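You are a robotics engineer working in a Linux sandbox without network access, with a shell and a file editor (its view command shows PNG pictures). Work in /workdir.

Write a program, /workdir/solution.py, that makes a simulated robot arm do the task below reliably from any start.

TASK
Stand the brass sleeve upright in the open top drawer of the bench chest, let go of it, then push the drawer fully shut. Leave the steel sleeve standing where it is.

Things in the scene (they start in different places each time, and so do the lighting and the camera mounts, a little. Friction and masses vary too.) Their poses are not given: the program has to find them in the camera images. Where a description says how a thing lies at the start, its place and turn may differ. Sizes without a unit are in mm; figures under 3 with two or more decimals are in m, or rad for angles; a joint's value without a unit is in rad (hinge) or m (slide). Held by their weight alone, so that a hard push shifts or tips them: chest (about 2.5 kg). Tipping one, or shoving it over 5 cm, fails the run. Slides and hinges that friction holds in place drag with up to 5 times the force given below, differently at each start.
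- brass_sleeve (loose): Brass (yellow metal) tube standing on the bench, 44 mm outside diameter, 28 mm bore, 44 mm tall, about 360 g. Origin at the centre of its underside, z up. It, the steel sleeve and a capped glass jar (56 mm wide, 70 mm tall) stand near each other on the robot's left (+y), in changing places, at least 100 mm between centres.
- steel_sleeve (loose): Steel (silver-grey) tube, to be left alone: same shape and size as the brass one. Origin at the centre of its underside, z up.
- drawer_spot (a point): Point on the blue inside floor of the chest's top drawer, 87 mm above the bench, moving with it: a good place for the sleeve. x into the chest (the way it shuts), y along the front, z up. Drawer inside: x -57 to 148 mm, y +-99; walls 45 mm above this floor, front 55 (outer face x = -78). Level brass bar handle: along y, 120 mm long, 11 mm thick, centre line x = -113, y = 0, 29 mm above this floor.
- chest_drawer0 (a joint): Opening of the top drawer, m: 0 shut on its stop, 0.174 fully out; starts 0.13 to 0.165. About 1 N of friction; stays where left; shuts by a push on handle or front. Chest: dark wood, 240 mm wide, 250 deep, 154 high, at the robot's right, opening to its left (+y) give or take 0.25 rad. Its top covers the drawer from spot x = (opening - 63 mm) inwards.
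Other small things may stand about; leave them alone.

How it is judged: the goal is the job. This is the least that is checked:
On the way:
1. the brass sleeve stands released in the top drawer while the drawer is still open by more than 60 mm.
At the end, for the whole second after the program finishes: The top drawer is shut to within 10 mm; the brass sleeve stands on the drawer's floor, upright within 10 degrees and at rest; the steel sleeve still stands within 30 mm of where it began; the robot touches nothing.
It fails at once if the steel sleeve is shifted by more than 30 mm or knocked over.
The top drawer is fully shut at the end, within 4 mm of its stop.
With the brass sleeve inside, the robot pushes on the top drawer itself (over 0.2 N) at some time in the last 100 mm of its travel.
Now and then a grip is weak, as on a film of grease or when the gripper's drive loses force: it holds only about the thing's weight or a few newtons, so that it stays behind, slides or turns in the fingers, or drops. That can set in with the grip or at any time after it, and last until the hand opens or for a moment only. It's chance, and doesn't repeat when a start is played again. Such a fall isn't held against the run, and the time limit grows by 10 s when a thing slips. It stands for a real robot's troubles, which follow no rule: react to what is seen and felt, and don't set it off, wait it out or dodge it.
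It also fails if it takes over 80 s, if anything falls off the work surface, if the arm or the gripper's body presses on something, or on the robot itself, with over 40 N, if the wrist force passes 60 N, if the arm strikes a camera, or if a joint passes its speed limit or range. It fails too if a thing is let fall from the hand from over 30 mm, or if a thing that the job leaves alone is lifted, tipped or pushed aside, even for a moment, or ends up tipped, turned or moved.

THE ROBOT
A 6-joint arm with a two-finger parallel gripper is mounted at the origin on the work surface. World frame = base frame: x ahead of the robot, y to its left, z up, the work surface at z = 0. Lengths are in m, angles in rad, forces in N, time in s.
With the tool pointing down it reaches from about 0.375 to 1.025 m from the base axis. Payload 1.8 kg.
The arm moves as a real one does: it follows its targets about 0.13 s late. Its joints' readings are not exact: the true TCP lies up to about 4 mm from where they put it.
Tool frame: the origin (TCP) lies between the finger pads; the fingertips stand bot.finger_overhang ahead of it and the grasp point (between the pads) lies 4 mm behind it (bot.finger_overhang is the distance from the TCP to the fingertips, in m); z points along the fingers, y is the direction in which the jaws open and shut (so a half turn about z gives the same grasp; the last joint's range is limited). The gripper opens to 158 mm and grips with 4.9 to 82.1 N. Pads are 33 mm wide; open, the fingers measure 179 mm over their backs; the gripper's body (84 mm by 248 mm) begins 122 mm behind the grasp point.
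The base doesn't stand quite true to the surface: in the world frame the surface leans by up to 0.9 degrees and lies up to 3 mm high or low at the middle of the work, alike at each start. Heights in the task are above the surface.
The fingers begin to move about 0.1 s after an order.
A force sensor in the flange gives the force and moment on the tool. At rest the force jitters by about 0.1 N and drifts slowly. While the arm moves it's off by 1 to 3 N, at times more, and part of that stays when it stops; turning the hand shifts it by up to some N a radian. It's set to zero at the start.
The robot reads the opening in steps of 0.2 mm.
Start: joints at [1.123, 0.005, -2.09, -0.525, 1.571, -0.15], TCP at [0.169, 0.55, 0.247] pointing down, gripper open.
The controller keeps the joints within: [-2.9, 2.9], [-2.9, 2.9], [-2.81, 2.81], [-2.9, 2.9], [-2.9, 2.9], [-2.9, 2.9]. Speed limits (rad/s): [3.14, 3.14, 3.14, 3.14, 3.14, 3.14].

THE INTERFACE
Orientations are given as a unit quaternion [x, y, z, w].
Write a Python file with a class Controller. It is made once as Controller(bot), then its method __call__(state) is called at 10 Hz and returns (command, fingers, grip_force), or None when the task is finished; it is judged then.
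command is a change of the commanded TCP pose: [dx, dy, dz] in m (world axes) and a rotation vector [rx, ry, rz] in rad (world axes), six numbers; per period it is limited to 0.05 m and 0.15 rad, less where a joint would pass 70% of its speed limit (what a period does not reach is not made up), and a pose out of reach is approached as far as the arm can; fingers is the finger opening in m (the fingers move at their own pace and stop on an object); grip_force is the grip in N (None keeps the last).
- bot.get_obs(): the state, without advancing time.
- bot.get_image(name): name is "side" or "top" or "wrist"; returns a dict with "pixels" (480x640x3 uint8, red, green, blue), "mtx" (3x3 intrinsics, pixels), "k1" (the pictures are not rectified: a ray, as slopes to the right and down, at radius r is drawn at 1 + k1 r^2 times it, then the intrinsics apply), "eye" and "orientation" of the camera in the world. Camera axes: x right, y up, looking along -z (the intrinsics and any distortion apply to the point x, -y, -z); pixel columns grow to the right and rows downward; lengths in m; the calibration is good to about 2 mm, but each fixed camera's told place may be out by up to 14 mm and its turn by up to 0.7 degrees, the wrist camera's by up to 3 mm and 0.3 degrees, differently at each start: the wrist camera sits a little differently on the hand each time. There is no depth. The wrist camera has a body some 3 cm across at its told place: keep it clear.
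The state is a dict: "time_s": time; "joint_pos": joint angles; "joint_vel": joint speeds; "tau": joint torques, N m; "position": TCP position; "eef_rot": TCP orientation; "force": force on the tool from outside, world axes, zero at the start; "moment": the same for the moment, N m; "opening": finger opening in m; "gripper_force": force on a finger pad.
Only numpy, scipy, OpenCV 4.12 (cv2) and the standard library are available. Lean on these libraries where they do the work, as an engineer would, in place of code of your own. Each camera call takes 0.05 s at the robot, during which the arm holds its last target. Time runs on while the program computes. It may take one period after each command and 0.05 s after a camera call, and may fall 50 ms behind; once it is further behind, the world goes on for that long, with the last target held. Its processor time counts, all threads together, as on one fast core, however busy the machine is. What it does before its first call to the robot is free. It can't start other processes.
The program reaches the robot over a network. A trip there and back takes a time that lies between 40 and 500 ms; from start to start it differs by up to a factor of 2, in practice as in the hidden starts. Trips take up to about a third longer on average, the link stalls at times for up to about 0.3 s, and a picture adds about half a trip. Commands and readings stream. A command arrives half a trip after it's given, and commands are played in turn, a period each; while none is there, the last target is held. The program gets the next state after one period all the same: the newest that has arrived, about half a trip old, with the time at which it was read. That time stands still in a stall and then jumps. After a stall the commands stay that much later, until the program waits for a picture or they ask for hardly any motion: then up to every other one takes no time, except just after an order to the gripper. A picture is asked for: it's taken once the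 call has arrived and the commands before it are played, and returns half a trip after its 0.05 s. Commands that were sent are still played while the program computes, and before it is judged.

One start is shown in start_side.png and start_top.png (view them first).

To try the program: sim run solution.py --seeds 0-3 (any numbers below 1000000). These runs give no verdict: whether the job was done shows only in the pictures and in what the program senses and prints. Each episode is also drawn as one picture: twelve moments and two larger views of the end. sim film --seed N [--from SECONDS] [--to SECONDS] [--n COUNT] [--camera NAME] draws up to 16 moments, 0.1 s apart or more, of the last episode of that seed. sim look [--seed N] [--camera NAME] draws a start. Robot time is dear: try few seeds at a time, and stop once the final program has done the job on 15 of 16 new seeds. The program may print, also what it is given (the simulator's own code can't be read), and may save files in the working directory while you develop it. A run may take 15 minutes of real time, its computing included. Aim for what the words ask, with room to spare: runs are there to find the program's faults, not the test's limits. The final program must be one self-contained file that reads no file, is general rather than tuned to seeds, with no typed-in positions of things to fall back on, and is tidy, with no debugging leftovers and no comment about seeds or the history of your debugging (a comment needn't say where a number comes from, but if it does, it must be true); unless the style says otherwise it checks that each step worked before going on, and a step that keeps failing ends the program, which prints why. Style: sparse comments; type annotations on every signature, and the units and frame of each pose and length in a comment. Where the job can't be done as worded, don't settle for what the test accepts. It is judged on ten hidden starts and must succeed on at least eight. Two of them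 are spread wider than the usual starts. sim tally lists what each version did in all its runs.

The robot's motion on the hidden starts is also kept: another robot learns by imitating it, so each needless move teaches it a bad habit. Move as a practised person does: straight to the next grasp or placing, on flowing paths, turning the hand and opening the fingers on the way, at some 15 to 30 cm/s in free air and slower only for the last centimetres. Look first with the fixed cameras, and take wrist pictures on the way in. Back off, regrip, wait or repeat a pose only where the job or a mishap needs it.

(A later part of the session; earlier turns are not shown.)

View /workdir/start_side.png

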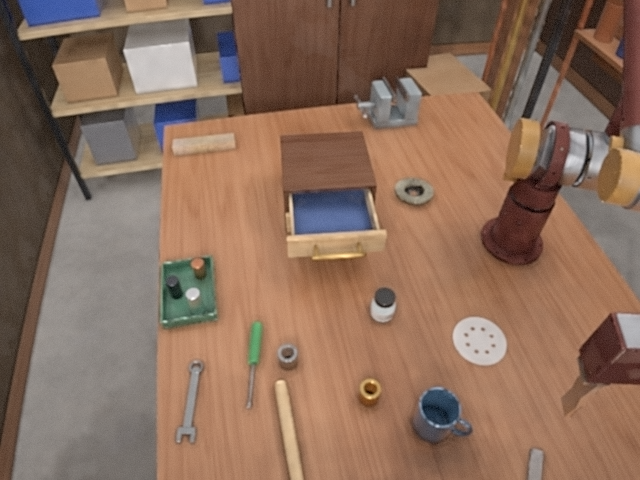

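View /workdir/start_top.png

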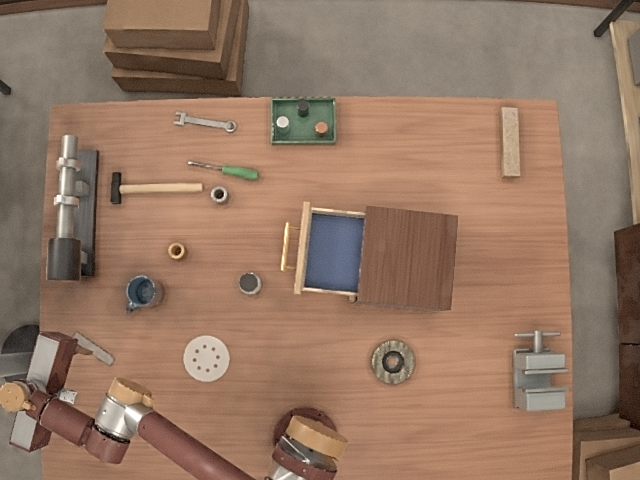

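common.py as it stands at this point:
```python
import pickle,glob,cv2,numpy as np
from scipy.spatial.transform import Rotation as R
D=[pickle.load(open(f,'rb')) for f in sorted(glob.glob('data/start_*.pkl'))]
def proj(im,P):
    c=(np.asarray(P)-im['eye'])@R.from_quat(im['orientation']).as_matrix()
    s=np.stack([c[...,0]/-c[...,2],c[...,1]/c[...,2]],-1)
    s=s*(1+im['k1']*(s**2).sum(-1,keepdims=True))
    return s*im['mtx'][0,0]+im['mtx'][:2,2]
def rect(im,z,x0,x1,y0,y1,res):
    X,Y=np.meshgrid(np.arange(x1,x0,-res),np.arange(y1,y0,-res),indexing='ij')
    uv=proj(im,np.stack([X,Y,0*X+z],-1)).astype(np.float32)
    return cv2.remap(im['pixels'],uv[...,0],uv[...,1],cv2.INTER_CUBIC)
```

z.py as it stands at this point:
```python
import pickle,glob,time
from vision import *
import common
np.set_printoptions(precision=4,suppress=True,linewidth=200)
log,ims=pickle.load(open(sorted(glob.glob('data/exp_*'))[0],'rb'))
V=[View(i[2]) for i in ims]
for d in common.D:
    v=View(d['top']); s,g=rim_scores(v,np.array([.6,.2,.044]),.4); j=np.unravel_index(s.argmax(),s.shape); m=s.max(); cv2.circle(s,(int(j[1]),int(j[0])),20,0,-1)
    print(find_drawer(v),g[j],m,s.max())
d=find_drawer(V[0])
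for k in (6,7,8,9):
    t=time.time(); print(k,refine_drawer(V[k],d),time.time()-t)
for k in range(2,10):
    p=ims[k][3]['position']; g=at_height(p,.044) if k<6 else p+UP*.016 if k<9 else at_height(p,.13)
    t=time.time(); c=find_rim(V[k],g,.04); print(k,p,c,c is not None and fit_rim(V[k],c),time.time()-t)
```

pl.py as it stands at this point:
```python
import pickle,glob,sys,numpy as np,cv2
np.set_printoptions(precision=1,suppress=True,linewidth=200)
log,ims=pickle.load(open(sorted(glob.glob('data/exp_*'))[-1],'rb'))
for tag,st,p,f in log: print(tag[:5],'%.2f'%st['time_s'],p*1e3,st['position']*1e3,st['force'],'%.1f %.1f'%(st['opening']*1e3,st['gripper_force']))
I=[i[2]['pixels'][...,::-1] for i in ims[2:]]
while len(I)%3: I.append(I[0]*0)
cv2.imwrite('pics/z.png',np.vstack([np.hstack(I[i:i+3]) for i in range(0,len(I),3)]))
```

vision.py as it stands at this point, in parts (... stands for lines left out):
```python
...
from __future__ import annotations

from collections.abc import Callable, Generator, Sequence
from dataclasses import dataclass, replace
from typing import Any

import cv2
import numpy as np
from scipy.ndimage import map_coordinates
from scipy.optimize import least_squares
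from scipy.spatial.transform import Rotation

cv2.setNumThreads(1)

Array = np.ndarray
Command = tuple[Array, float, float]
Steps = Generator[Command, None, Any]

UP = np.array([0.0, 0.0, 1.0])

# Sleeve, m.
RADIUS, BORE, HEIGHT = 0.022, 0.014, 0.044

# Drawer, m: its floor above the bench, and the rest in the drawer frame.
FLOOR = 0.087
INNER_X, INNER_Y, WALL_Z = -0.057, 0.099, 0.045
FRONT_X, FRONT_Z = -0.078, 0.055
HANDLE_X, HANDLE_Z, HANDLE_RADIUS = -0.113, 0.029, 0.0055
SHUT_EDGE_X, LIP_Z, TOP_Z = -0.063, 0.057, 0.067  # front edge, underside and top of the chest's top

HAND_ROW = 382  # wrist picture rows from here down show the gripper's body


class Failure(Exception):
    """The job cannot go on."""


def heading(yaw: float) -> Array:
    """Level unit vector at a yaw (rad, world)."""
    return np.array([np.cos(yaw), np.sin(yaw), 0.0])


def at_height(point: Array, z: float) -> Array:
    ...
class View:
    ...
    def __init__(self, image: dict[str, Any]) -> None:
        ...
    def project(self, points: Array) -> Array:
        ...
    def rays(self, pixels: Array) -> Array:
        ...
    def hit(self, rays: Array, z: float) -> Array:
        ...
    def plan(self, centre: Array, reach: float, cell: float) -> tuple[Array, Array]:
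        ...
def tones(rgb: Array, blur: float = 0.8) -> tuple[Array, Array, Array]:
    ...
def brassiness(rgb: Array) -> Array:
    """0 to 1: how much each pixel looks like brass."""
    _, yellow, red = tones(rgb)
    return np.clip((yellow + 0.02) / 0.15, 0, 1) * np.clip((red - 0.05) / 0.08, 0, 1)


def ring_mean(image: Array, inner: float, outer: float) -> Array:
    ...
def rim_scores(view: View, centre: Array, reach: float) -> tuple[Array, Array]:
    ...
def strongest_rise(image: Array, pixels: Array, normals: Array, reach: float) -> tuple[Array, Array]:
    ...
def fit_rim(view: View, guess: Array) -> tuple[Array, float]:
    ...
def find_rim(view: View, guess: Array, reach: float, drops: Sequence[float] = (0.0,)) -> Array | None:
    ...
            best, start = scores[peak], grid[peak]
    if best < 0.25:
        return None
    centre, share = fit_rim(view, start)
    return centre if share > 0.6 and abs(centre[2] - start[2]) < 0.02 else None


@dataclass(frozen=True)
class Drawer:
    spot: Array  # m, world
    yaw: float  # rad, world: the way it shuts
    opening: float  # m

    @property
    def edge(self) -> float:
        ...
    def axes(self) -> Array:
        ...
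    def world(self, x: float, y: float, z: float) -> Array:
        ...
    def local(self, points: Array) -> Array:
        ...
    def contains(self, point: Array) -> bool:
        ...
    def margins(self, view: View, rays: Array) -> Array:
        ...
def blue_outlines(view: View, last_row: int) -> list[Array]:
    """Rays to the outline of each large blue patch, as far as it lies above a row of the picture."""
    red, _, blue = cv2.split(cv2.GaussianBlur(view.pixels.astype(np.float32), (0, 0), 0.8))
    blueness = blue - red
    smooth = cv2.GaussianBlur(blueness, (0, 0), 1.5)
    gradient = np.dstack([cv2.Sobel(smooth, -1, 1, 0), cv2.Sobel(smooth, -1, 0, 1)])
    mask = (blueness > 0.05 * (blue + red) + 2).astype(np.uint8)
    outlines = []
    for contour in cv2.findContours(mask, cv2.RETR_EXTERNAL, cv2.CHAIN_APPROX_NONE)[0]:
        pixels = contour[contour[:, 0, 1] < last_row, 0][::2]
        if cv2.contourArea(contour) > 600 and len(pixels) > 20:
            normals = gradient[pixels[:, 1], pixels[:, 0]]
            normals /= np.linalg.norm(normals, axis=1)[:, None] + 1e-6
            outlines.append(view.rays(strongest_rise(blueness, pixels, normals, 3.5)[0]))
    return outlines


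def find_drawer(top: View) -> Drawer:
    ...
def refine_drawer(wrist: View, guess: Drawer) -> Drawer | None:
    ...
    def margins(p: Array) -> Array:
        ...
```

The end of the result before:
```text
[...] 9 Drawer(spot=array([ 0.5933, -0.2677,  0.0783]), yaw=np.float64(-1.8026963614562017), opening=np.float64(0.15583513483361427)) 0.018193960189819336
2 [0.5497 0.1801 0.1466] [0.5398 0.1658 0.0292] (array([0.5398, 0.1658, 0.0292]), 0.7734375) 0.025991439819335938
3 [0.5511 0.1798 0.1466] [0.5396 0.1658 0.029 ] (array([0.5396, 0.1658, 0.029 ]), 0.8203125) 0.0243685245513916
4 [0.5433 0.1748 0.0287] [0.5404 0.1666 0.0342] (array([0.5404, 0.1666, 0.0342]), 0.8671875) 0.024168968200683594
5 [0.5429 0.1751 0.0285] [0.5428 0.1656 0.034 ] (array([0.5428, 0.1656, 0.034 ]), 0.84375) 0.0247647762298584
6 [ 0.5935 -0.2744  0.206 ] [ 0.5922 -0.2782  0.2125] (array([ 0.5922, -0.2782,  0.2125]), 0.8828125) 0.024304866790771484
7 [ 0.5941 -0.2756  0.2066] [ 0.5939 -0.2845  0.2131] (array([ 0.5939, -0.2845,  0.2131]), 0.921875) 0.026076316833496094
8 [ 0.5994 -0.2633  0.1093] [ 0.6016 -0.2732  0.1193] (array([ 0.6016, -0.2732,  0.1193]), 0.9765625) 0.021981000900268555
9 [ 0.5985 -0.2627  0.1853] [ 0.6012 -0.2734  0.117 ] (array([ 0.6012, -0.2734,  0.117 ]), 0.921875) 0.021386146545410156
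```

```bash
cd /workdir; cat > z.py <<'E'
import pickle,glob,time
from vision import *
import common
np.set_printoptions(precision=4,suppress=True,linewidth=200)
log,ims=pickle.load(open(sorted(glob.glob('data/exp_*'))[0],'rb'))
V=[View(i[2]) for i in ims]
def edges(view,centre):
    gray = cv2.GaussianBlur(view.pixels[..., :2].mean(2, dtype=np.float32), (0, 0), 0.7)
    spokes = np.tile([heading(a) for a in np.linspace(0, 2 * np.pi, 64, endpoint=False)], (2, 1))
    radii = np.repeat([BORE, RADIUS], 64); inward = np.repeat([1.0, -1.0], 64)[:, None] * spokes
    points = centre + radii[:, None] * spokes; pixels = view.project(points); n = view.project(points + 0.001 * inward) - pixels
    return view.rays(strongest_rise(gray, pixels, n / np.linalg.norm(n, axis=1)[:, None], 3)[0])
for ks,z in (((3,4),.044),((8,9),.125)):
    E=[(V[k],edges(V[k],find_rim(V[k],at_height(ims[k][3]['position'],z),.04))) for k in ks]
    f=least_squares(lambda p:np.concatenate([np.linalg.norm(v.hit(r,p[2])-p[:3],axis=1)-np.repeat(p[3:],64) for v,r in E]),[*ims[ks[0]][3]['position'][:2],z,.014,.022],loss='soft_l1',f_scale=.0005)
    print(f.x)
rows=[]
for d in common.D:
    r=[]
    v=View(d['top']); s,g=rim_scores(v,np.array([.6,.2,.044]),.4); c=g[np.unravel_index(s.argmax(),s.shape)]
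    for n in('top','side'):
        rgb,_=View(d[n]).plan(c,.06,.002); b=brassiness(rgb)
        r+= [rgb[...,::-1],np.dstack([b*255]*3).astype(np.uint8)]
    rows.append(np.vstack(r))
a=cv2.resize(np.hstack(rows),None,fx=2,fy=2,interpolation=0)
v=View(common.D[13]['top']);im=cv2.resize(v.pixels[...,::-1],None,fx=4,fy=4)
for r in blue_outlines(v,480):
    for p in v.project(v.hit(r,0)): cv2.circle(im,tuple(((p+.5)*4).astype(int).tolist()),1,(0,0,255),-1)
cv2.imwrite('pics/z.png',np.vstack([a,im[500:1200,400:400+a.shape[1]]]))
E
python3 z.py
```

View /workdir/pics/z.png

```text
[0.54   0.1685 0.0398 0.0141 0.021 ]
[ 0.6011 -0.2709  0.1255  0.0139  0.0212]
```

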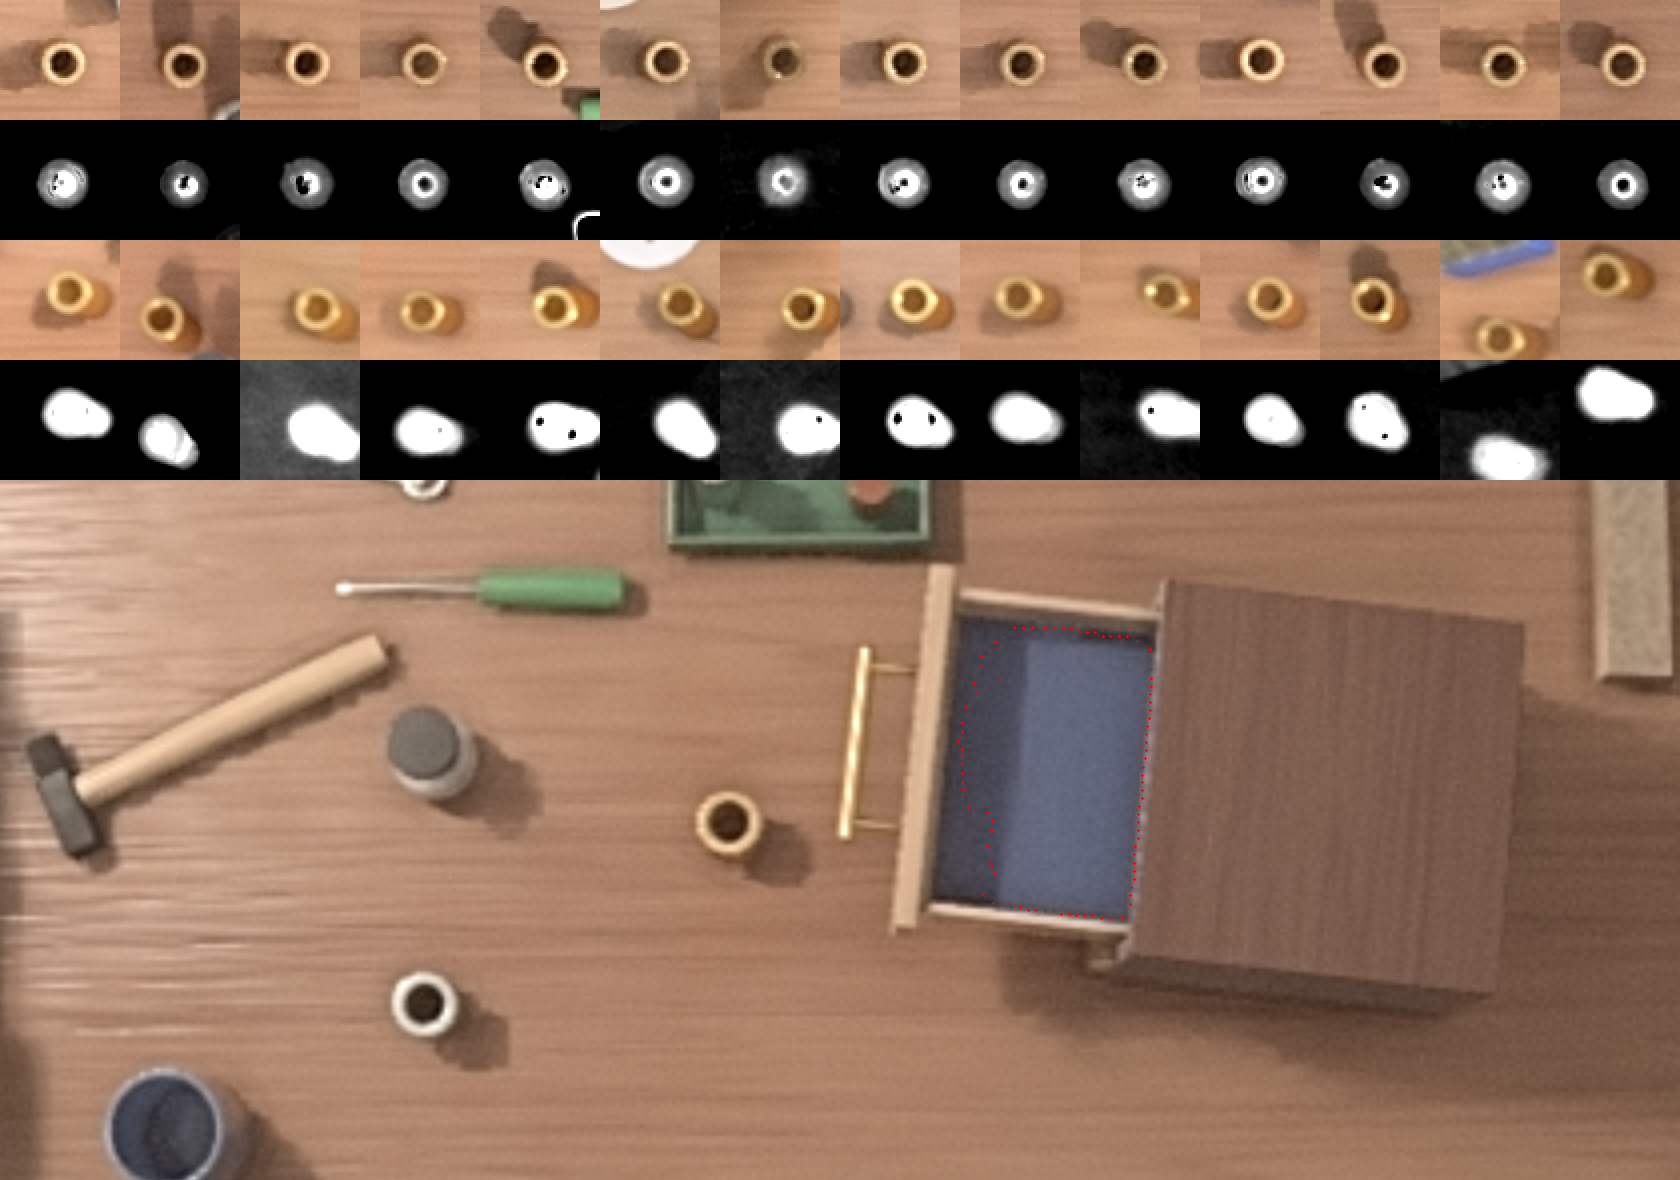

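```bash
cd /workdir; python3 - <<'E'
s=open('vision.py').read()
s=s.replace('''RADIUS, BORE, HEIGHT = 0.022, 0.014, 0.044
''','''RADIUS, BORE, HEIGHT = 0.022, 0.014, 0.044
RIM = 0.0211  # outer radius of the flat top, as the wrist camera sees it
''')
s=s.replace("np.repeat([BORE, RADIUS], 64)","np.repeat([BORE, RIM], 64)")
s=s.replace('''    _, yellow, red = tones(rgb)
    return np.clip((yellow + 0.02) / 0.15, 0, 1) * np.clip((red - 0.05) / 0.08, 0, 1)
''','''    _, yellow, red = tones(rgb)
    bench = yellow[(red > 0.2) & (red < 0.4) & (yellow < 0.06)]
    yellow -= np.median(bench) if bench.size > 0.1 * yellow.size else -0.03
    return np.clip((yellow - 0.03) / 0.12, 0, 1) * np.clip((red - 0.05) / 0.08, 0, 1)
''')
s=s.replace("blueness > 0.05 * (blue + red) + 2","blueness > 0")
s=s.replace('''@dataclass(frozen=True)
class Drawer:''','''def find_brass(top: View, side: View) -> tuple[Array, Array]:
    """Rim centre (m, world) of the brass sleeve on the robot's left, by the top and by the side picture."""
    centre, reach = np.array([0.55, 0.25, HEIGHT]), 0.4
    from_top, grid = rim_scores(top, centre, reach)
    from_side, _ = rim_scores(side, centre, reach)
    slack = 25  # cells by which the cameras may disagree
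    scores = from_top * (0.1 + cv2.dilate(from_side, np.ones((2 * slack + 1,) * 2, np.uint8)))
    peak = np.unravel_index(scores.argmax(), scores.shape)
    if scores[peak] < 0.02:
        raise Failure("no brass sleeve in the fixed cameras' pictures")
    from_side *= np.linalg.norm(grid - grid[peak], axis=-1) < 0.06
    if from_side.max() < 0.3:
        return grid[peak], grid[peak]
    return grid[peak], grid[np.unravel_index(from_side.argmax(), scores.shape)]


@dataclass(frozen=True)
class Drawer:''')
s+='''

def box_distance(points: Array, x_range: tuple[float, float], y_range: tuple[float, float], top: float) -> Array:
    """Distance (m) of points from an upright block that reaches down to the bench, all in one frame."""
    low, high = [x_range[0], y_range[0], -np.inf], [x_range[1], y_range[1], top]
    return np.linalg.norm(points - np.clip(points, low, high), axis=1)


class Scene:
    """What the hand must keep clear of: the chest, and all that does not look like bench in the top picture."""

    CELL, REACH = 0.003, 0.6  # m
    LOW, TALL = 0.03, 0.10  # heights (m) assumed for slender and for bulky things

    def __init__(self, top: View, rim: Array) -> None:
        self.drawer = find_drawer(top)
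        self.bench = 0.0  # z (m, world) of the bench near the sleeve
        rgb, grid = top.plan(np.array([0.55, 0.1, 0.0]), self.REACH, self.CELL)
        self.origin = grid[0, 0]  # m, world
        light, yellow, red = tones(rgb)
        light, yellow, red = (tone - self.surroundings(tone) for tone in (light, yellow, red))
        things = ((light > 0.2) | (abs(yellow) > 0.06) | (red < -0.08) | (red > 0.3)).astype(np.uint8)
        for point in (top.hit(top.rays(top.project(rim)), 0.0)[0], at_height(rim, 0.0)):
            things[np.linalg.norm(grid - point, axis=-1) < RADIUS + 0.007] = 0
        local = self.drawer.local(grid)
        things[(local[..., 0] > HANDLE_X - 0.015) & (abs(local[..., 1]) < 0.13)] = 0
        solid = cv2.morphologyEx(things, cv2.MORPH_CLOSE, np.ones((5, 5), np.uint8))
        bulky = cv2.morphologyEx(solid, cv2.MORPH_OPEN, cv2.getStructuringElement(cv2.MORPH_ELLIPSE, (13, 13)))
        self.layers = [(cv2.distanceTransform(1 - mask, cv2.DIST_L2, 5) * self.CELL, height)
                       for mask, height in ((things, self.LOW), (bulky, self.TALL))]

    @staticmethod
    def surroundings(tone: Array) -> Array:
        """Median of a plan view's tone over some 20 cm about each cell."""
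        coarse = median_filter(tone[::6, ::6], size=11, mode="nearest")
        return cv2.resize(coarse, tone.shape[::-1])

    def shift(self, error: Array) -> None:
        """Correct all that the top camera placed by its error (m, world)."""
        self.origin = self.origin + at_height(error, 0.0)
        self.drawer = replace(self.drawer, spot=self.drawer.spot + error)
        self.bench += error[2]

    def support(self, point: Array) -> float:
        """z (m, world) of what a thing at this point (m, world) rests on."""
        return self.drawer.spot[2] if self.drawer.contains(point) else self.bench

    def clearance(self, points: Array) -> float:
        """Least distance (m) of points (m, world) from the things about, the floors not counted."""
        cells = (points - self.origin)[:, :2].T / self.CELL
        gaps = [np.hypot(map_coordinates(distance, cells, order=1, mode="nearest"),
                         np.maximum(points[:, 2] - height, 0)) for distance, height in self.layers]
        local, edge = self.drawer.local(points), self.drawer.edge
        for block in (((edge, edge + 0.25), (-0.12, 0.12), TOP_Z),
                      ((FRONT_X, INNER_X), (-0.12, 0.12), FRONT_Z),
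                      ((INNER_X, edge), (INNER_Y, 0.11), WALL_Z),
                      ((INNER_X, edge), (-0.11, -INNER_Y), WALL_Z),
                      ((HANDLE_X - HANDLE_RADIUS, FRONT_X), (-0.065, 0.065), HANDLE_Z + HANDLE_RADIUS)):
            gaps.append(box_distance(local, *block))
        return float(np.min(gaps))
'''
s=s.replace("import map_coordinates","import map_coordinates, median_filter")
open('vision.py','w').write(s)
E
cat > z.py <<'E'
import pickle,glob,time
from vision import *
import common
np.set_printoptions(precision=4,suppress=True,linewidth=200)
T=[]
for d in common.D:
    t=time.process_time();v=View(d['top']); a,b=find_brass(v,View(d['side'])); t1=time.process_time();sc=Scene(v,a)
    print(a,b,sc.drawer,'%.2f %.2f'%(t1-t,time.process_time()-t1))
    rgb,_=v.plan(np.array([.55,.1,0]),.6,.003); rgb=rgb.copy(); rgb[sc.layers[0][0]==0]=(0,0,255); rgb[sc.layers[1][0]==0]=(255,0,0)
    T.append(rgb[::-1,::-1,::-1])
cv2.imwrite('pics/z.png',np.vstack([np.hstack(T[i:i+4]) for i in (0,4,8)]))
log,ims=pickle.load(open(sorted(glob.glob('data/exp_*'))[0],'rb'))
V=[View(i[2]) for i in ims]
d=find_drawer(V[0])
for k in (6,7,8,9): print(refine_drawer(V[k],d))
E
python3 z.py
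```

View /workdir/pics/z.png

```text
[0.546 0.174 0.044] [0.538 0.182 0.044] Drawer(spot=array([ 0.6014, -0.2619,  0.087 ]), yaw=np.float64(-1.8217994109270954), opening=np.float64(0.1577753386533366)) 0.08 0.07
[0.368 0.274 0.044] [0.384 0.256 0.044] Drawer(spot=array([ 0.431 , -0.1424,  0.087 ]), yaw=np.float64(-1.3452704238838729), opening=np.float64(0.13961224457531338)) 0.07 0.05
[0.396 0.18  0.044] [0.404 0.198 0.044] Drawer(spot=array([ 0.6358, -0.1523,  0.087 ]), yaw=np.float64(-1.7828658672295346), opening=np.float64(0.15110705183873516)) 0.07 0.06
[0.594 0.154 0.044] [0.604 0.156 0.044] Drawer(spot=array([ 0.5825, -0.1122,  0.087 ]), yaw=np.float64(-1.7864797826635714), opening=np.float64(0.14861444317997802)) 0.07 0.06
[0.692 0.092 0.044] [0.698 0.102 0.044] Drawer(spot=array([ 0.5497, -0.2534,  0.087 ]), yaw=np.float64(-1.6848908239537765), opening=np.float64(0.13070475675082732)) 0.06 0.06
[0.334 0.304 0.044] [0.338 0.324 0.044] Drawer(spot=array([ 0.4432, -0.2333,  0.087 ]), yaw=np.float64(-1.5292845985604668), opening=np.float64(0.13351711621107484)) 0.07 0.05
[0.63  0.226 0.044] [0.64  0.248 0.044] Drawer(spot=array([ 0.5701, -0.1319,  0.087 ]), yaw=np.float64(-1.6308774013788268), opening=np.float64(0.1627633235546705)) 0.07 0.06
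[0.47  0.202 0.044] [0.47  0.212 0.044] Drawer(spot=array([ 0.5437, -0.1498,  0.087 ]), yaw=np.float64(-1.7051906021372802), opening=np.float64(0.13951825883744895)) 0.07 0.06
[0.548 0.114 0.044] [0.544 0.112 0.044] Drawer(spot=array([ 0.4366, -0.2092,  0.087 ]), yaw=np.float64(-1.4304421395676234), opening=np.float64(0.16104591785065592)) 0.07 0.05
[0.608 0.048 0.044] [0.602 0.072 0.044] Drawer(spot=array([ 0.5589, -0.2007,  0.087 ]), yaw=np.float64(-1.436594337423998), opening=np.float64(0.15386465204809455)) 0.07 0.06
[0.458 0.334 0.044] [0.456 0.346 0.044] Drawer(spot=array([ 0.5796, -0.1543,  0.087 ]), yaw=np.float64(-1.7459054798090636), opening=np.float64(0.14594188715974507)) 0.07 0.05
[0.424 0.338 0.044] [0.422 0.33  0.044] Drawer(spot=array([ 0.5022, -0.1524,  0.087 ]), yaw=np.float64(-1.7362384339340649), opening=np.float64(0.14135695556911443)) 0.07 0.06
[0.56  0.03  0.044] [0.598 0.03  0.044] Drawer(spot=array([ 0.5234, -0.3384,  0.087 ]), yaw=np.float64(-1.7991063200542137), opening=np.float64(0.13476326914955972)) 0.07 0.05
[0.628 0.058 0.044] [0.604 0.042 0.044] Drawer(spot=array([ 0.6577, -0.1412,  0.087 ]), yaw=np.float64(-1.6894336057441837), opening=np.float64(0.13110473678428186)) 0.07 0.06
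Drawer(spot=array([ 0.5931, -0.2675,  0.0778]), yaw=np.float64(-1.8024245356651893), opening=np.float64(0.1577753386533366))
Drawer(spot=array([ 0.593 , -0.2674,  0.0779]), yaw=np.float64(-1.8025901418267045), opening=np.float64(0.1577753386533366))
Drawer(spot=array([ 0.5936, -0.2675,  0.0794]), yaw=np.float64(-1.801135739303515), opening=np.float64(0.1577753386533366))
Drawer(spot=array([ 0.5933, -0.2676,  0.0783]), yaw=np.float64(-1.802623664301907), opening=np.float64(0.1577753386533366))
```

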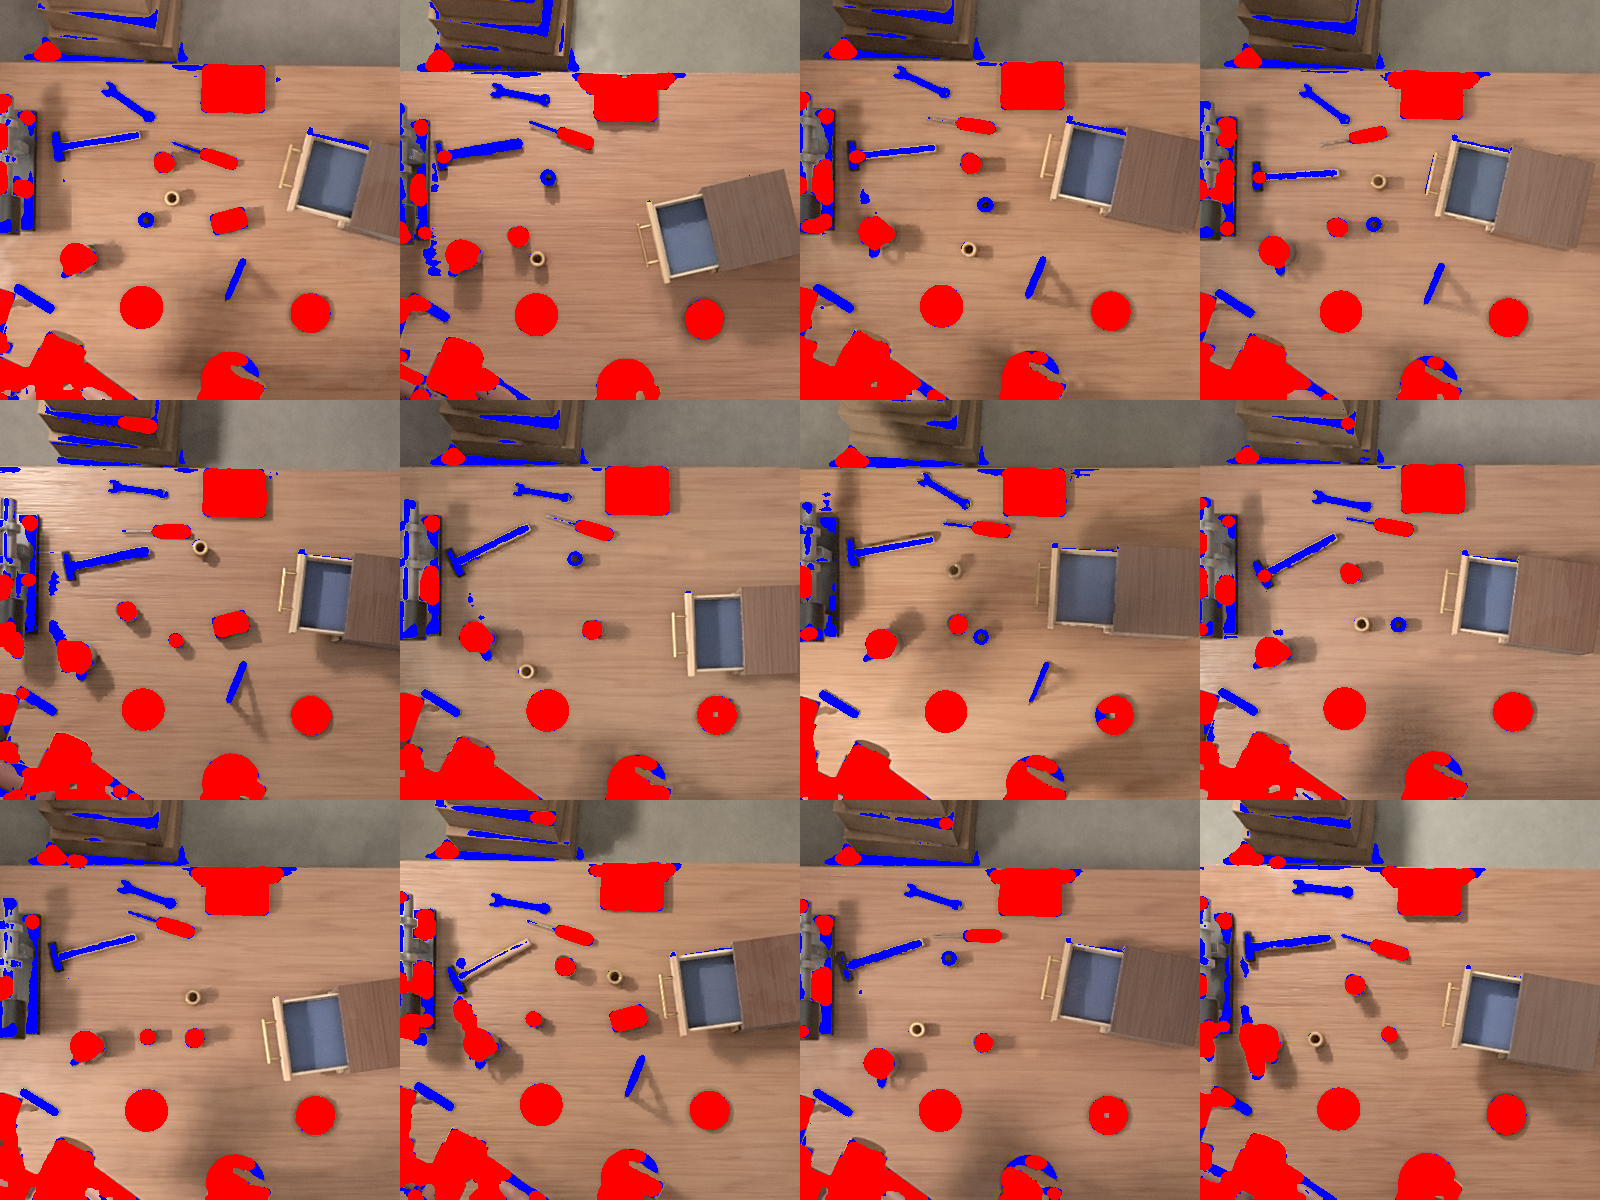

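```bash
cd /workdir; python3 - <<'E'
s=open('vision.py').read()
s=s.replace("(light > 0.2) | (abs(yellow) > 0.06) | (red < -0.08)","(light > 0.14) | (abs(yellow) > 0.045) | (red < -0.06)")
s=s.replace("LOW, TALL = 0.03, 0.10","LOW, TALL = 0.045, 0.10")
s=s.replace('''        local = self.drawer.local(grid)
        things[(local[..., 0] > HANDLE_X - 0.015) & (abs(local[..., 1]) < 0.13)] = 0
''','''        for z in (0.0, FLOOR + FRONT_Z):
            local = self.drawer.local(grid + (top.eye - grid) * z / top.eye[2])
            things[(local[..., 0] > HANDLE_X - 0.015) & (abs(local[..., 1]) < 0.13)] = 0
''')
open('vision.py','w').write(s)
E
cat > blobs.py <<'E'


def brass_lumps(view: View, centre: Array, reach: float) -> list[tuple[Array, Array, Array, Array]]:
    """Sleeve-sized brass patches over a level square (m, world): middle, mask, plan view and its points."""
    cell = 0.001 if reach < 0.1 else 0.002
    rgb, grid = view.plan(centre, reach, cell)
    mask = (brassiness(rgb) > 0.5).astype(np.uint8)
    gap, bar = (cv2.getStructuringElement(cv2.MORPH_ELLIPSE, (int(size / cell) | 1,) * 2) for size in (0.008, 0.02))
    mask = cv2.morphologyEx(cv2.morphologyEx(mask, cv2.MORPH_CLOSE, gap), cv2.MORPH_OPEN, bar)
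    lumps = []
    for contour in cv2.findContours(mask, cv2.RETR_EXTERNAL, cv2.CHAIN_APPROX_SIMPLE)[0]:
        hull = cv2.convexHull(contour)
        if 0.0009 < cv2.contourArea(hull) * cell**2 < 0.005 and max(cv2.minAreaRect(hull)[1]) * cell < 0.1:
            lump = cv2.fillConvexPoly(np.zeros_like(mask), hull, 1) > 0
            lumps.append((grid[lump].mean(0), lump, rgb, grid))
    return lumps


def fit_lying(view: View, guess: Array) -> tuple[Array, float] | None:
    return None


def handle_position(wrist: View, drawer: Drawer) -> float | None:
    return None
E
cat > control.py <<'E'


@dataclass(frozen=True)
class Pose:
    position: Array  # TCP, m, world
    yaw: float  # rad, world: heading of the tool's x axis
    lean: float = 0.0  # rad: the fingers swung from straight down towards that heading

    @property
    def rotation(self) -> Rotation:
        return Rotation.from_euler("ZXY", [self.yaw, np.pi, self.lean])

    def hand_points(self) -> Array:
        """Points (m, world) on the open fingers, the gripper's body and the camera."""
        return self.position + self.rotation.apply(HAND)

    def reachable(self) -> bool:
        """Whether the arm can take this pose with its elbow and last joint in range and its wrist high."""
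        tool = self.rotation.as_matrix()
        wrist = self.position - WRIST_TO_TCP * tool[:, 2]
        base = np.arctan2(wrist[1], wrist[0]) - np.arcsin(min(SIDE_OFFSET / np.hypot(*wrist[:2]), 1))
        link = np.cross(tool[:, 2], heading(base + np.pi / 2))
        link /= np.linalg.norm(link)
        forearm_end = wrist - WRIST_LINK * link
        out = forearm_end @ heading(base)
        last = np.arctan2(-tool[:, 0] @ np.cross(link, tool[:, 2]), tool[:, 0] @ link)
        last += 2 * np.pi * np.round((base - self.yaw - last) / (2 * np.pi))
        span = np.hypot(out, forearm_end[2] - SHOULDER_Z)
        return bool(0.16 < span < 0.85 and out > 0.1 and forearm_end[2] > 0.19 and abs(last) < 2.8)


def trajectory(start: Array, legs: Sequence[Leg], rounding: float, least_steps: int) -> Array:
    """Positions (m, world), one a period, along the legs, with corners rounded over a length (m)."""
    corners = np.array([start] + [point for point, _ in legs])
    lengths = np.maximum(np.linalg.norm(np.diff(corners, axis=0), axis=1), 1e-6)
    room = lengths / 2
    room[[0, -1]] *= 1.8
    points, limits = [start], [legs[0][1]]
    for i in range(1, len(legs)):
        before, corner, after = corners[i - 1:i + 2]
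        enter = corner + (before - corner) * min(rounding, room[i - 1]) / lengths[i - 1]
        leave = corner + (after - corner) * min(rounding, room[i]) / lengths[i]
        for t in np.linspace(0, 1, 25):
            points.append((1 - t) ** 2 * enter + 2 * t * (1 - t) * corner + t**2 * leave)
            limits.append(legs[i - 1 if t < 0.5 else i][1])
    points, limits = np.array(points + [corners[-1]]), np.array(limits + [legs[-1][1]])
    along = np.r_[0, np.cumsum(np.linalg.norm(np.diff(points, axis=0), axis=1) + 1e-9)]
    arc, ds = np.linspace(0, along[-1], 200, retstep=True)
    path = interp1d(along, points, axis=0)(arc)
    tangent = gaussian_filter1d(np.gradient(path, ds, axis=0), 2, axis=0)
    bend = np.linalg.norm(np.gradient(tangent, ds, axis=0), axis=1) + 1e-6
    cap = np.minimum(interp1d(along, limits, "next")(arc) ** 2, ACCELERATION / bend)
    cap[[0, -1]] = 0
    ramp = 2 * ACCELERATION * arc
    speed = np.sqrt(np.minimum(np.minimum.accumulate(cap - ramp) + ramp,
                               np.minimum.accumulate((cap + ramp)[::-1])[::-1] - ramp).clip(1e-12))
    times = np.r_[0, np.cumsum(2 * ds / (speed[1:] + speed[:-1]))]
    steps = max(int(np.ceil(times[-1] / PERIOD)), least_steps)
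    return interp1d(times, path, axis=0)(np.linspace(0, times[-1], steps + 1)[1:])


class Arm:
    """Keeps the commanded pose and turns motions into one command a period."""

    def __init__(self, bot: Any) -> None:
        self.bot = bot
        self.state = bot.get_obs()
        self.history: list[dict[str, Any]] = []
        x_axis = Rotation.from_quat(self.state["eef_rot"]).as_matrix()[:, 0]
        # The first reading sags a few mm below the commanded start.
        sagged = np.linalg.norm(self.position - START) < 0.02
        self.target = Pose(START if sagged else self.position, float(np.arctan2(x_axis[1], x_axis[0])))
        self.fingers = float(self.state["opening"])  # m
        self.grip = GRIP

    @property
    def position(self) -> Array:
        """Last read TCP position (m, world)."""
        return np.asarray(self.state["position"], float)

    def sense(self, state: dict[str, Any]) -> None:
        self.state = state
        self.history.append(state)

    def look(self, camera: str) -> View:
        view = View(self.bot.get_image(camera))
        self.state = self.bot.get_obs()
        return view

    def step(self, pose: Pose) -> Command:
        turn = (pose.rotation * self.target.rotation.inv()).as_rotvec()
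        change = np.r_[pose.position - self.target.position, turn]
        self.target = pose
        return change, self.fingers, self.grip

    def shift(self, by: Array) -> Command:
        """One period's move by a vector (m, world)."""
        return self.step(replace(self.target, position=self.target.position + by))

    def hold(self, periods: int, until: Callable[[], bool] = bool) -> Steps:
        for _ in range(periods):
            if until():
                return
            yield self.step(self.target)

    def glide(self, legs: Sequence[Leg], yaw: float | None = None, lean: float | None = None,
              rounding: float = 0.05, turn_share: float = 1.0, until: Callable[[], bool] = bool) -> Steps:
        """Flow along the legs, turning (rad, as in Pose) in the first share of the time. False if cut short."""
        start = self.target
        turn = np.array([0 if yaw is None else yaw - start.yaw, 0 if lean is None else lean - start.lean])
        least_steps = int(np.ceil(1.5 * np.linalg.norm(turn) / (TURN_SPEED * PERIOD * turn_share)))
        path = trajectory(start.position, legs, rounding, least_steps)
        stride = np.zeros(3)
        for i, position in enumerate(path, 1):
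            if until():
                yield self.shift(0.6 * stride)
                yield self.shift(0.25 * stride)
                return False
            t = min(i / (len(path) * turn_share), 1.0)
            stride = position - self.target.position
            yield self.step(Pose(position, *([start.yaw, start.lean] + turn * t * t * (3 - 2 * t))))
        return True

    def creep(self, direction: Array, travel: float, lead: float, until: Callable[[], bool]) -> Steps:
        """Feel forward (unit vector, world) by up to travel (m), at most lead (m) ahead of the reading."""
        end = self.target.position @ direction + travel
        for _ in range(int(travel / 0.0004) + 20):
            if until():
                return True
            if self.position @ direction > end - 0.001:
                break
            room = min(end, self.position @ direction + lead) - self.target.position @ direction
            yield self.shift(direction * np.clip(room, 0, CREEP * PERIOD))
        return until()


@dataclass(frozen=True)
class Sleeve:
    centre: Array  # m, world
    axis: float | None = None  # rad, world: heading of its axis if it lies


class Slip(Exception):
    """The sleeve is not held, or not standing, as it should be."""

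    def __init__(self, what: str, where: Array) -> None:
        super().__init__(what)
        self.where = where  # m, world: about where it is now


class Controller:
    def __init__(self, bot: Any) -> None:
        self.arm = Arm(bot)
        self.steps = self.run()

    def __call__(self, state: dict[str, Any]) -> Command | None:
        self.arm.sense(state)
        return next(self.steps, None)

    def run(self) -> Steps:
        try:
            yield from self.stow_sleeve()
            yield from self.shut_drawer()
            print("Done: the brass sleeve stands in the shut drawer.")
        except Failure as failure:
            print(f"Stopped: {failure}.")

    def stow_sleeve(self) -> Steps:
        sleeve = yield from self.approach()
        for _ in range(TRIES):
            try:
                if sleeve.axis is not None:
                    sleeve = yield from self.locate((yield from self.stand_up(sleeve)))
                if sleeve.axis is not None:
                    continue
                if self.scene.drawer.contains(sleeve.centre):
                    yield from self.survey_drawer()
                else:
                    yield from self.pick(sleeve)
                    yield from self.place()
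                return
            except Slip as slip:
                print(f"At {self.arm.state['time_s']:.1f} s {slip}; looking for it again.")
                sleeve = yield from self.locate(slip.where)
        raise Failure(f"the sleeve does not stand in the drawer after {TRIES} tries")

    def approach(self) -> Steps:
        """Find everything with the fixed cameras, then go over the sleeve and measure it."""
        arm = self.arm
        top, side = arm.look("top"), arm.look("side")
        by_top, by_side = find_brass(top, side)
        self.scene = Scene(top, by_top)
        guess = (by_top + by_side) / 2
        arm.fingers = LOOK_OPENING
        yaw, _ = self.grasp_yaw(by_top, (arm.target.yaw + self.drawer_yaw()) / 2)
        yield from arm.glide([(at_height(guess, LOOK_Z), FAST)], yaw)
        for _ in range(2):
            rim = find_rim(arm.look("wrist"), guess, 0.045)
            if rim is not None:
                self.scene.shift(np.clip(rim - by_top, [-1, -1, -0.008], [1, 1, 0.008]))
                return Sleeve(at_height(rim, self.scene.bench + HEIGHT / 2))
        return (yield from self.locate(guess))

    def drawer_yaw(self) -> float:
        """Tool yaw (rad, world) with the jaws along the drawer's front, as far as the last joint allows."""
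        drawer = self.scene.drawer
        yaw, innermost = drawer.yaw + np.pi, drawer.world(0.05, 0, HANDLE_Z)
        return next((y for y in yaw - np.arange(0, 0.5, 0.05) if Pose(innermost, y).reachable()), yaw)

    def grasp_yaw(self, centre: Array, liked: float) -> tuple[float, float]:
        """Yaw (rad, world) near the liked one that leaves the fingers room about a standing sleeve, and that room (m)."""
        position = at_height(centre, self.scene.support(centre) + GRASP_Z)
        poses = [Pose(position, liked + turn) for turn in np.radians(np.arange(-100, 101, 10))]
        options = [(pose.yaw, self.scene.clearance(pose.hand_points())) for pose in poses if pose.reachable()]
        if not options:
            raise Failure("the sleeve is out of reach")
        return max(options, key=lambda option: min(option[1], 0.016) - 0.004 * abs(option[0] - liked))

    def held(self) -> bool:
        return abs(self.arm.state["opening"] - 2 * RADIUS) < 0.006

    def lost(self) -> bool:
        return not self.held()

    def close_on_sleeve(self, grip: float) -> Steps:
        """Grip with a force (N); open and grip again if the pads report too little of it."""
        arm = self.arm
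        arm.grip = grip

        def firm() -> bool:
            return self.held() and arm.state["gripper_force"] > 0.7 * grip

        for _ in range(3):
            arm.fingers = SHUT_OPENING
            yield from arm.hold(14, lambda: firm() or arm.state["opening"] < SHUT_OPENING + 0.003)
            if firm():
                return
            if self.lost():
                break
            print("The grip is weak; gripping again.")
            yield from self.release()
        raise Slip("the fingers did not get hold of the sleeve", arm.position)

    def release(self) -> Steps:
        arm = self.arm
        arm.fingers = GRASP_OPENING
        yield from arm.hold(20, lambda: arm.state["opening"] > 2 * RADIUS + 0.008)
        if arm.state["opening"] < 2 * RADIUS + 0.008:
            raise Failure("the fingers do not open")

    def pick(self, sleeve: Sleeve) -> Steps:
        arm = self.arm
        yaw, room = self.grasp_yaw(sleeve.centre, arm.target.yaw)
        if room < 0.002:
            raise Failure("there is no room for the fingers beside the sleeve")
        grasp = at_height(sleeve.centre, self.scene.bench + GRASP_Z)
        arm.fingers = GRASP_OPENING
        yield from arm.glide([(at_height(grasp, arm.target.position[2] - 0.045), FAST),
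                              (grasp + 0.02 * UP, FAST), (grasp, SLOW)], yaw, turn_share=0.55)
        yield from self.close_on_sleeve(GRIP)

    def hover_point(self) -> Array:
        """TCP position (m, world) from which the wrist camera sees the drawer's walls and the chest's edge."""
        drawer = self.scene.drawer
        return drawer.world(max(drawer.edge - 0.055, 0.0), 0, HOVER_Z)

    def measure_drawer(self) -> View:
        """Fit the drawer to a wrist picture, and return the picture."""
        for _ in range(3):
            view = self.arm.look("wrist")
            drawer = refine_drawer(view, self.scene.drawer)
            if drawer is not None:
                self.scene.drawer = drawer
                return view
        raise Failure("the wrist camera does not make out the drawer")

    def survey_drawer(self) -> Steps:
        yield from self.arm.glide([(self.hover_point(), FAST)], self.drawer_yaw())
        self.measure_drawer()

    def check_held(self) -> None:
        if self.lost():
            last_held = next(s for s in reversed(self.arm.history) if abs(s["opening"] - 2 * RADIUS) < 0.006)
            raise Slip("the sleeve slipped from the fingers", np.asarray(last_held["position"]))

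    def place(self) -> Steps:
        """Carry the sleeve over the drawer, stand it on the floor and let go."""
        arm = self.arm
        hover = self.hover_point()
        yield from arm.glide([(at_height(arm.target.position, hover[2]), FAST), (hover, FAST)],
                             self.drawer_yaw(), rounding=0.13, until=self.lost)
        self.check_held()
        view = self.measure_drawer()
        self.check_held()

        # The sleeve may have slid down in the fingers; if its rim isn't made out, assume the worst.
        drawer = self.scene.drawer
        rim = find_rim(view, arm.position + (HEIGHT - GRASP_Z) * UP, 0.015, (0.0, 0.012, 0.024))
        hang = HEIGHT + 0.008 if rim is None else arm.position[2] - rim[2] + HEIGHT  # m, TCP to its underside
        x = np.clip(drawer.local(hover)[0], 0.0, max(drawer.edge - 0.05, 0.0))
        yield from self.set_down(drawer.world(x, 0, hang), 0.04 if rim is None else 0.015, self.drawer_yaw())

        standing = drawer.world(x, 0, HEIGHT)
        rim = find_rim(arm.look("wrist"), standing, 0.02)
        if rim is None or abs(rim[2] - standing[2]) > 0.008:
            raise Slip("the sleeve is not seen standing", standing)

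    def set_down(self, contact: Array, slack: float, yaw: float) -> Steps:
        """Lower the sleeve to a TCP position (m, world), or up to slack (m) further, until it is borne; let go."""
        arm = self.arm
        first = len(arm.history) - 1

        def support() -> float:
            return arm.state["force"][2] - np.median([s["force"][2] for s in arm.history[first:]])

        legs = [(at_height(contact, arm.target.position[2] - 0.03), FAST), (contact + 0.015 * UP, 0.18),
                (contact + 0.003 * UP, SLOW), (contact, 0.02)]
        if (yield from arm.glide(legs, yaw, turn_share=0.5, until=lambda: self.lost() or support() > 7)):
            borne = yield from arm.creep(
                -UP, slack, 0.0025,
                lambda: self.lost() or support() > (2.5 if arm.position[2] < contact[2] + 0.004 else 7))
            if not borne:
                raise Failure("nothing bears the sleeve where it should")
        self.check_held()
        pressing = arm.position[2] - arm.target.position[2]
        if pressing > 0.003:
            yield arm.shift(min(pressing - 0.001, 0.045) * UP)
        yield from self.release()

    def locate(self, guess: Array) -> Steps:
        raise Failure("lost")
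        yield

    def shut_drawer(self) -> Steps:
        """Go round to the handle and push until the stop is felt, then check with the wrist camera."""
        arm, drawer = self.arm, self.scene.drawer
        inward = heading(drawer.yaw)
        touch = HANDLE_X - HANDLE_RADIUS - PAD_HALF_WIDTH  # m, drawer frame: TCP x with the fingers on the handle
        stop = touch + drawer.opening
        push_z, over_z = HANDLE_Z - 0.002, FRONT_Z + 0.032
        x, y, z = drawer.local(arm.target.position)
        legs = [(drawer.world(x - 0.02, y, over_z), FAST)] if z < over_z else []
        legs += [(drawer.world(touch + 0.01, 0, over_z), FAST), (drawer.world(touch - 0.045, 0, push_z + 0.02), FAST),
                 (drawer.world(touch - 0.02, 0, push_z), FAST), (drawer.world(touch + 0.005, 0, push_z), SLOW),
                 (drawer.world(stop - 0.012, 0, push_z), PUSH), (drawer.world(stop, 0, push_z), 0.035)]
        first = len(arm.history)

        def excess() -> float:
            """Push (N) beyond the drawer's drag."""
            sliding = [-s["force"] @ inward for s in arm.history[first:]
                       if touch + 0.02 < drawer.local(s["position"])[0] < stop - 0.004
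                       and drawer.local(s["position"])[2] < push_z + 0.005 and drawer.local(s["position"])[0] < x - 1 + 2]
            return -arm.state["force"] @ inward - (np.median(sliding) if sliding else 5.0)

        arm.fingers = GRASP_OPENING
        if not (yield from arm.glide(legs, until=lambda: excess() > 12)):
            yield from self.back_off()
            raise Failure("the drawer is blocked")
        felt = yield from arm.creep(inward, 0.012, 0.007,
                                    lambda: drawer.local(arm.position)[0] > stop - 0.006 and excess() > 2.2)
        print("felt", felt, drawer.local(arm.position)[0] - stop, excess())
        yield from self.back_off()
        print(handle_position(arm.look("wrist"), drawer))

    def back_off(self) -> Steps:
        outward = -heading(self.scene.drawer.yaw)
        start = self.arm.target.position
        yield from self.arm.glide([(start + 0.025 * outward, FAST), (start + 0.035 * outward + 0.04 * UP, FAST)])
E
python3 - <<'E'
s=open('/workdir/control.py').read()
s=s.replace('''        first = len(arm.history)

        def excess() -> float:
            """Push (N) beyond the drawer's drag."""
            sliding = [-s["force"] @ inward for s in arm.history[first:]
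                       if touch + 0.02 < drawer.local(s["position"])[0] < stop - 0.004
                       and drawer.local(s["position"])[2] < push_z + 0.005 and drawer.local(s["position"])[0] < x - 1 + 2]
            return -arm.state["force"] @ inward - (np.median(sliding) if sliding else 5.0)
''','''
        def excess() -> float:
            """Push (N) beyond the drawer's drag over the last 2 s."""
            drag = np.median([-s["force"] @ inward for s in arm.history[-20:]])
            return -arm.state["force"] @ inward - drag
''')
open('/workdir/control.py','w').write(s)
s=open('/workdir/vision.py').read()
s=s.replace("from scipy.ndimage import map","from scipy.interpolate import interp1d\nfrom scipy.ndimage import gaussian_filter1d, map")
s=s.replace("Steps = Generator[Command, None, Any]\n","Steps = Generator[Command, None, Any]\nLeg = tuple[Array, float]  # end point (m, world) and top speed (m/s)\n")
s=s.replace('''HAND_ROW = 382''','''# Robot, m.
START = np.array([0.169, 0.55, 0.247])  # commanded TCP at the start, world
SHOULDER_Z, SIDE_OFFSET, WRIST_LINK, WRIST_TO_TCP = 0.304, 0.086, 0.2, 0.297
PAD_HALF_WIDTH = 0.0165
LOOK_OPENING, GRASP_OPENING, SHUT_OPENING = 0.1, 0.07, 0.03
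HAND = np.array(  # tool frame: fingers open for a grasp, the body's underside, the camera
    [(x, side * (GRASP_OPENING / 2 + y), z) for x in (-0.017, 0, 0.017) for side in (-1, 1)
     for z, back in ((0.008, 0.01), (-0.015, 0.013), (-0.04, 0.02), (-0.07, 0.02), (-0.1, 0.02)) for y in (0, back)]
    + [(x, y, -0.126) for x in (-0.042, 0, 0.042) for y in np.linspace(-0.124, 0.124, 9)]
    + [(0.09, -0.022, -0.2)])
HAND_ROW = 382''')
s=s.replace('''

class Failure''','''
# TCP heights, m: above the sleeve's underside, above the bench, and in the drawer frame.
GRASP_Z, LOOK_Z, HOVER_Z = 0.025, 0.15, 0.118

PERIOD = 0.1
FAST, PUSH, SLOW, CREEP = 0.29, 0.1, 0.06, 0.012  # m/s
ACCELERATION, TURN_SPEED = 0.7, 1.1  # m/s^2, rad/s
GRIP = 15.0  # N: ample for the sleeve, yet it slides in the fingers before it can press the chest over
TRIES = 5


class Failure''',1)
open('/workdir/vision.py','w').write(s)
E
cat > logger.py <<'E'

import pickle,time
_Base=Controller
class Controller(_Base):
    def __init__(s,bot):
        s.log=[]; s.ims=[]
        class B:
            get_obs=staticmethod(bot.get_obs)
            @staticmethod
            def get_image(n):
                im=bot.get_image(n); s.ims.append((len(s.log),n,im,bot.get_obs())); return im
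        super().__init__(B)
    def __call__(s,st):
        try: c=super().__call__(st)
        except Exception:
            import traceback; print(traceback.format_exc()); c=None
        g=s.steps; names=[]
        while g is not None and hasattr(g,'gi_code'): names.append(g.gi_code.co_name); g=g.gi_yieldfrom
        s.log.append(('/'.join(names[-2:]),st,s.arm.target.position.copy(),s.arm.fingers))
        if c is None:
            f='data/run_%d.pkl'%(time.time()*1000); print(f); pickle.dump((s.log,s.ims),open(f,'wb'))
        return c
    def set_down(s,contact,slack,yaw):
        n=len(s.log)
        yield from super().set_down(contact,slack,yaw)
        z=[l[1]['position'][2] for l in s.log[n:] if l[1]['gripper_force']>3]; f=[l[1]['force'][2] for l in s.log[n:]]
        print('contact err mm %.1f, slack %.3f, peak %.1f, hang %.1f'%((min(z)-contact[2])*1e3,slack,max(f)-np.median(f),(contact[2]-s.scene.drawer.spot[2])*1e3),s.scene.bench,s.scene.drawer)
E
cat > build.sh <<'E'
cat vision.py blobs.py control.py > solution.py; cat solution.py logger.py > dev.py
E
cat > pl.py <<'E'
import pickle,glob,sys,numpy as np,cv2
np.set_printoptions(precision=1,suppress=True,linewidth=200)
f=sorted(glob.glob('data/run_*'))[int(sys.argv[1])] if len(sys.argv[1])<4 else sys.argv[1]
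log,ims=pickle.load(open(f,'rb'))
for tag,st,p,f in log:
    if len(sys.argv)>2 and any(k in tag for k in sys.argv[2].split(',')): print(tag[:20],'%.2f'%st['time_s'],p*1e3,st['position']*1e3,st['force'],'%.1f %.1f'%(st['opening']*1e3,st['gripper_force']))
I=[i[2]['pixels'][...,::-1] for i in ims[2:]]
while len(I)%3: I.append(I[0]*0)
cv2.imwrite('pics/z.png',np.vstack([np.hstack(I[i:i+3]) for i in range(0,len(I),3)]))
E
sh build.sh
cat > z.py <<'E'
from solution import *
import matplotlib
E
cat > z.py <<'E'
from solution import *
np.set_printoptions(precision=0,suppress=True)
touch=-.135;stop=touch+.15;pz=.027;oz=.087
P=lambda x,z:np.array([x,0,z])
legs=[(P(.0,oz),FAST),(P(touch+.01,oz),FAST),(P(touch-.045,pz+.02),FAST),(P(touch-.02,pz),FAST),(P(touch+.005,pz),SLOW),(P(stop-.012,pz),PUSH),(P(stop,pz),.035)]
t=trajectory(P(.02,.025),legs,.05,0); print((t[:,[0,2]]*1e3).round().tolist())
print(Pose(START,1.273).rotation.as_quat(),Pose(START,1.273,.5).rotation.as_matrix().round(2).tolist(),Pose(START,1.273).reachable())
E
python3 z.py
```

```text
[[19.0, 28.0], [16.0, 38.0], [10.0, 53.0], [-2.0, 70.0], [-18.0, 81.0], [-39.0, 86.0], [-66.0, 87.0], [-94.0, 86.0], [-122.0, 81.0], [-146.0, 71.0], [-162.0, 59.0], [-170.0, 49.0], [-170.0, 40.0], [-162.0, 33.0], [-154.0, 29.0], [-148.0, 28.0], [-142.0, 27.0], [-137.0, 27.0], [-131.0, 27.0], [-125.0, 27.0], [-117.0, 27.0], [-107.0, 27.0], [-97.0, 27.0], [-87.0, 27.0], [-78.0, 27.0], [-68.0, 27.0], [-58.0, 27.0], [-48.0, 27.0], [-39.0, 27.0], [-29.0, 27.0], [-19.0, 27.0], [-11.0, 27.0], [-7.0, 27.0], [-3.0, 27.0], [0.0, 27.0], [4.0, 27.0], [7.0, 27.0], [10.0, 27.0], [13.0, 27.0], [15.0, 27.0]]
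[1. 1. 0. 0.] [[0.26, 0.96, 0.14], [0.84, -0.29, 0.46], [0.48, 0.0, -0.88]] True
```

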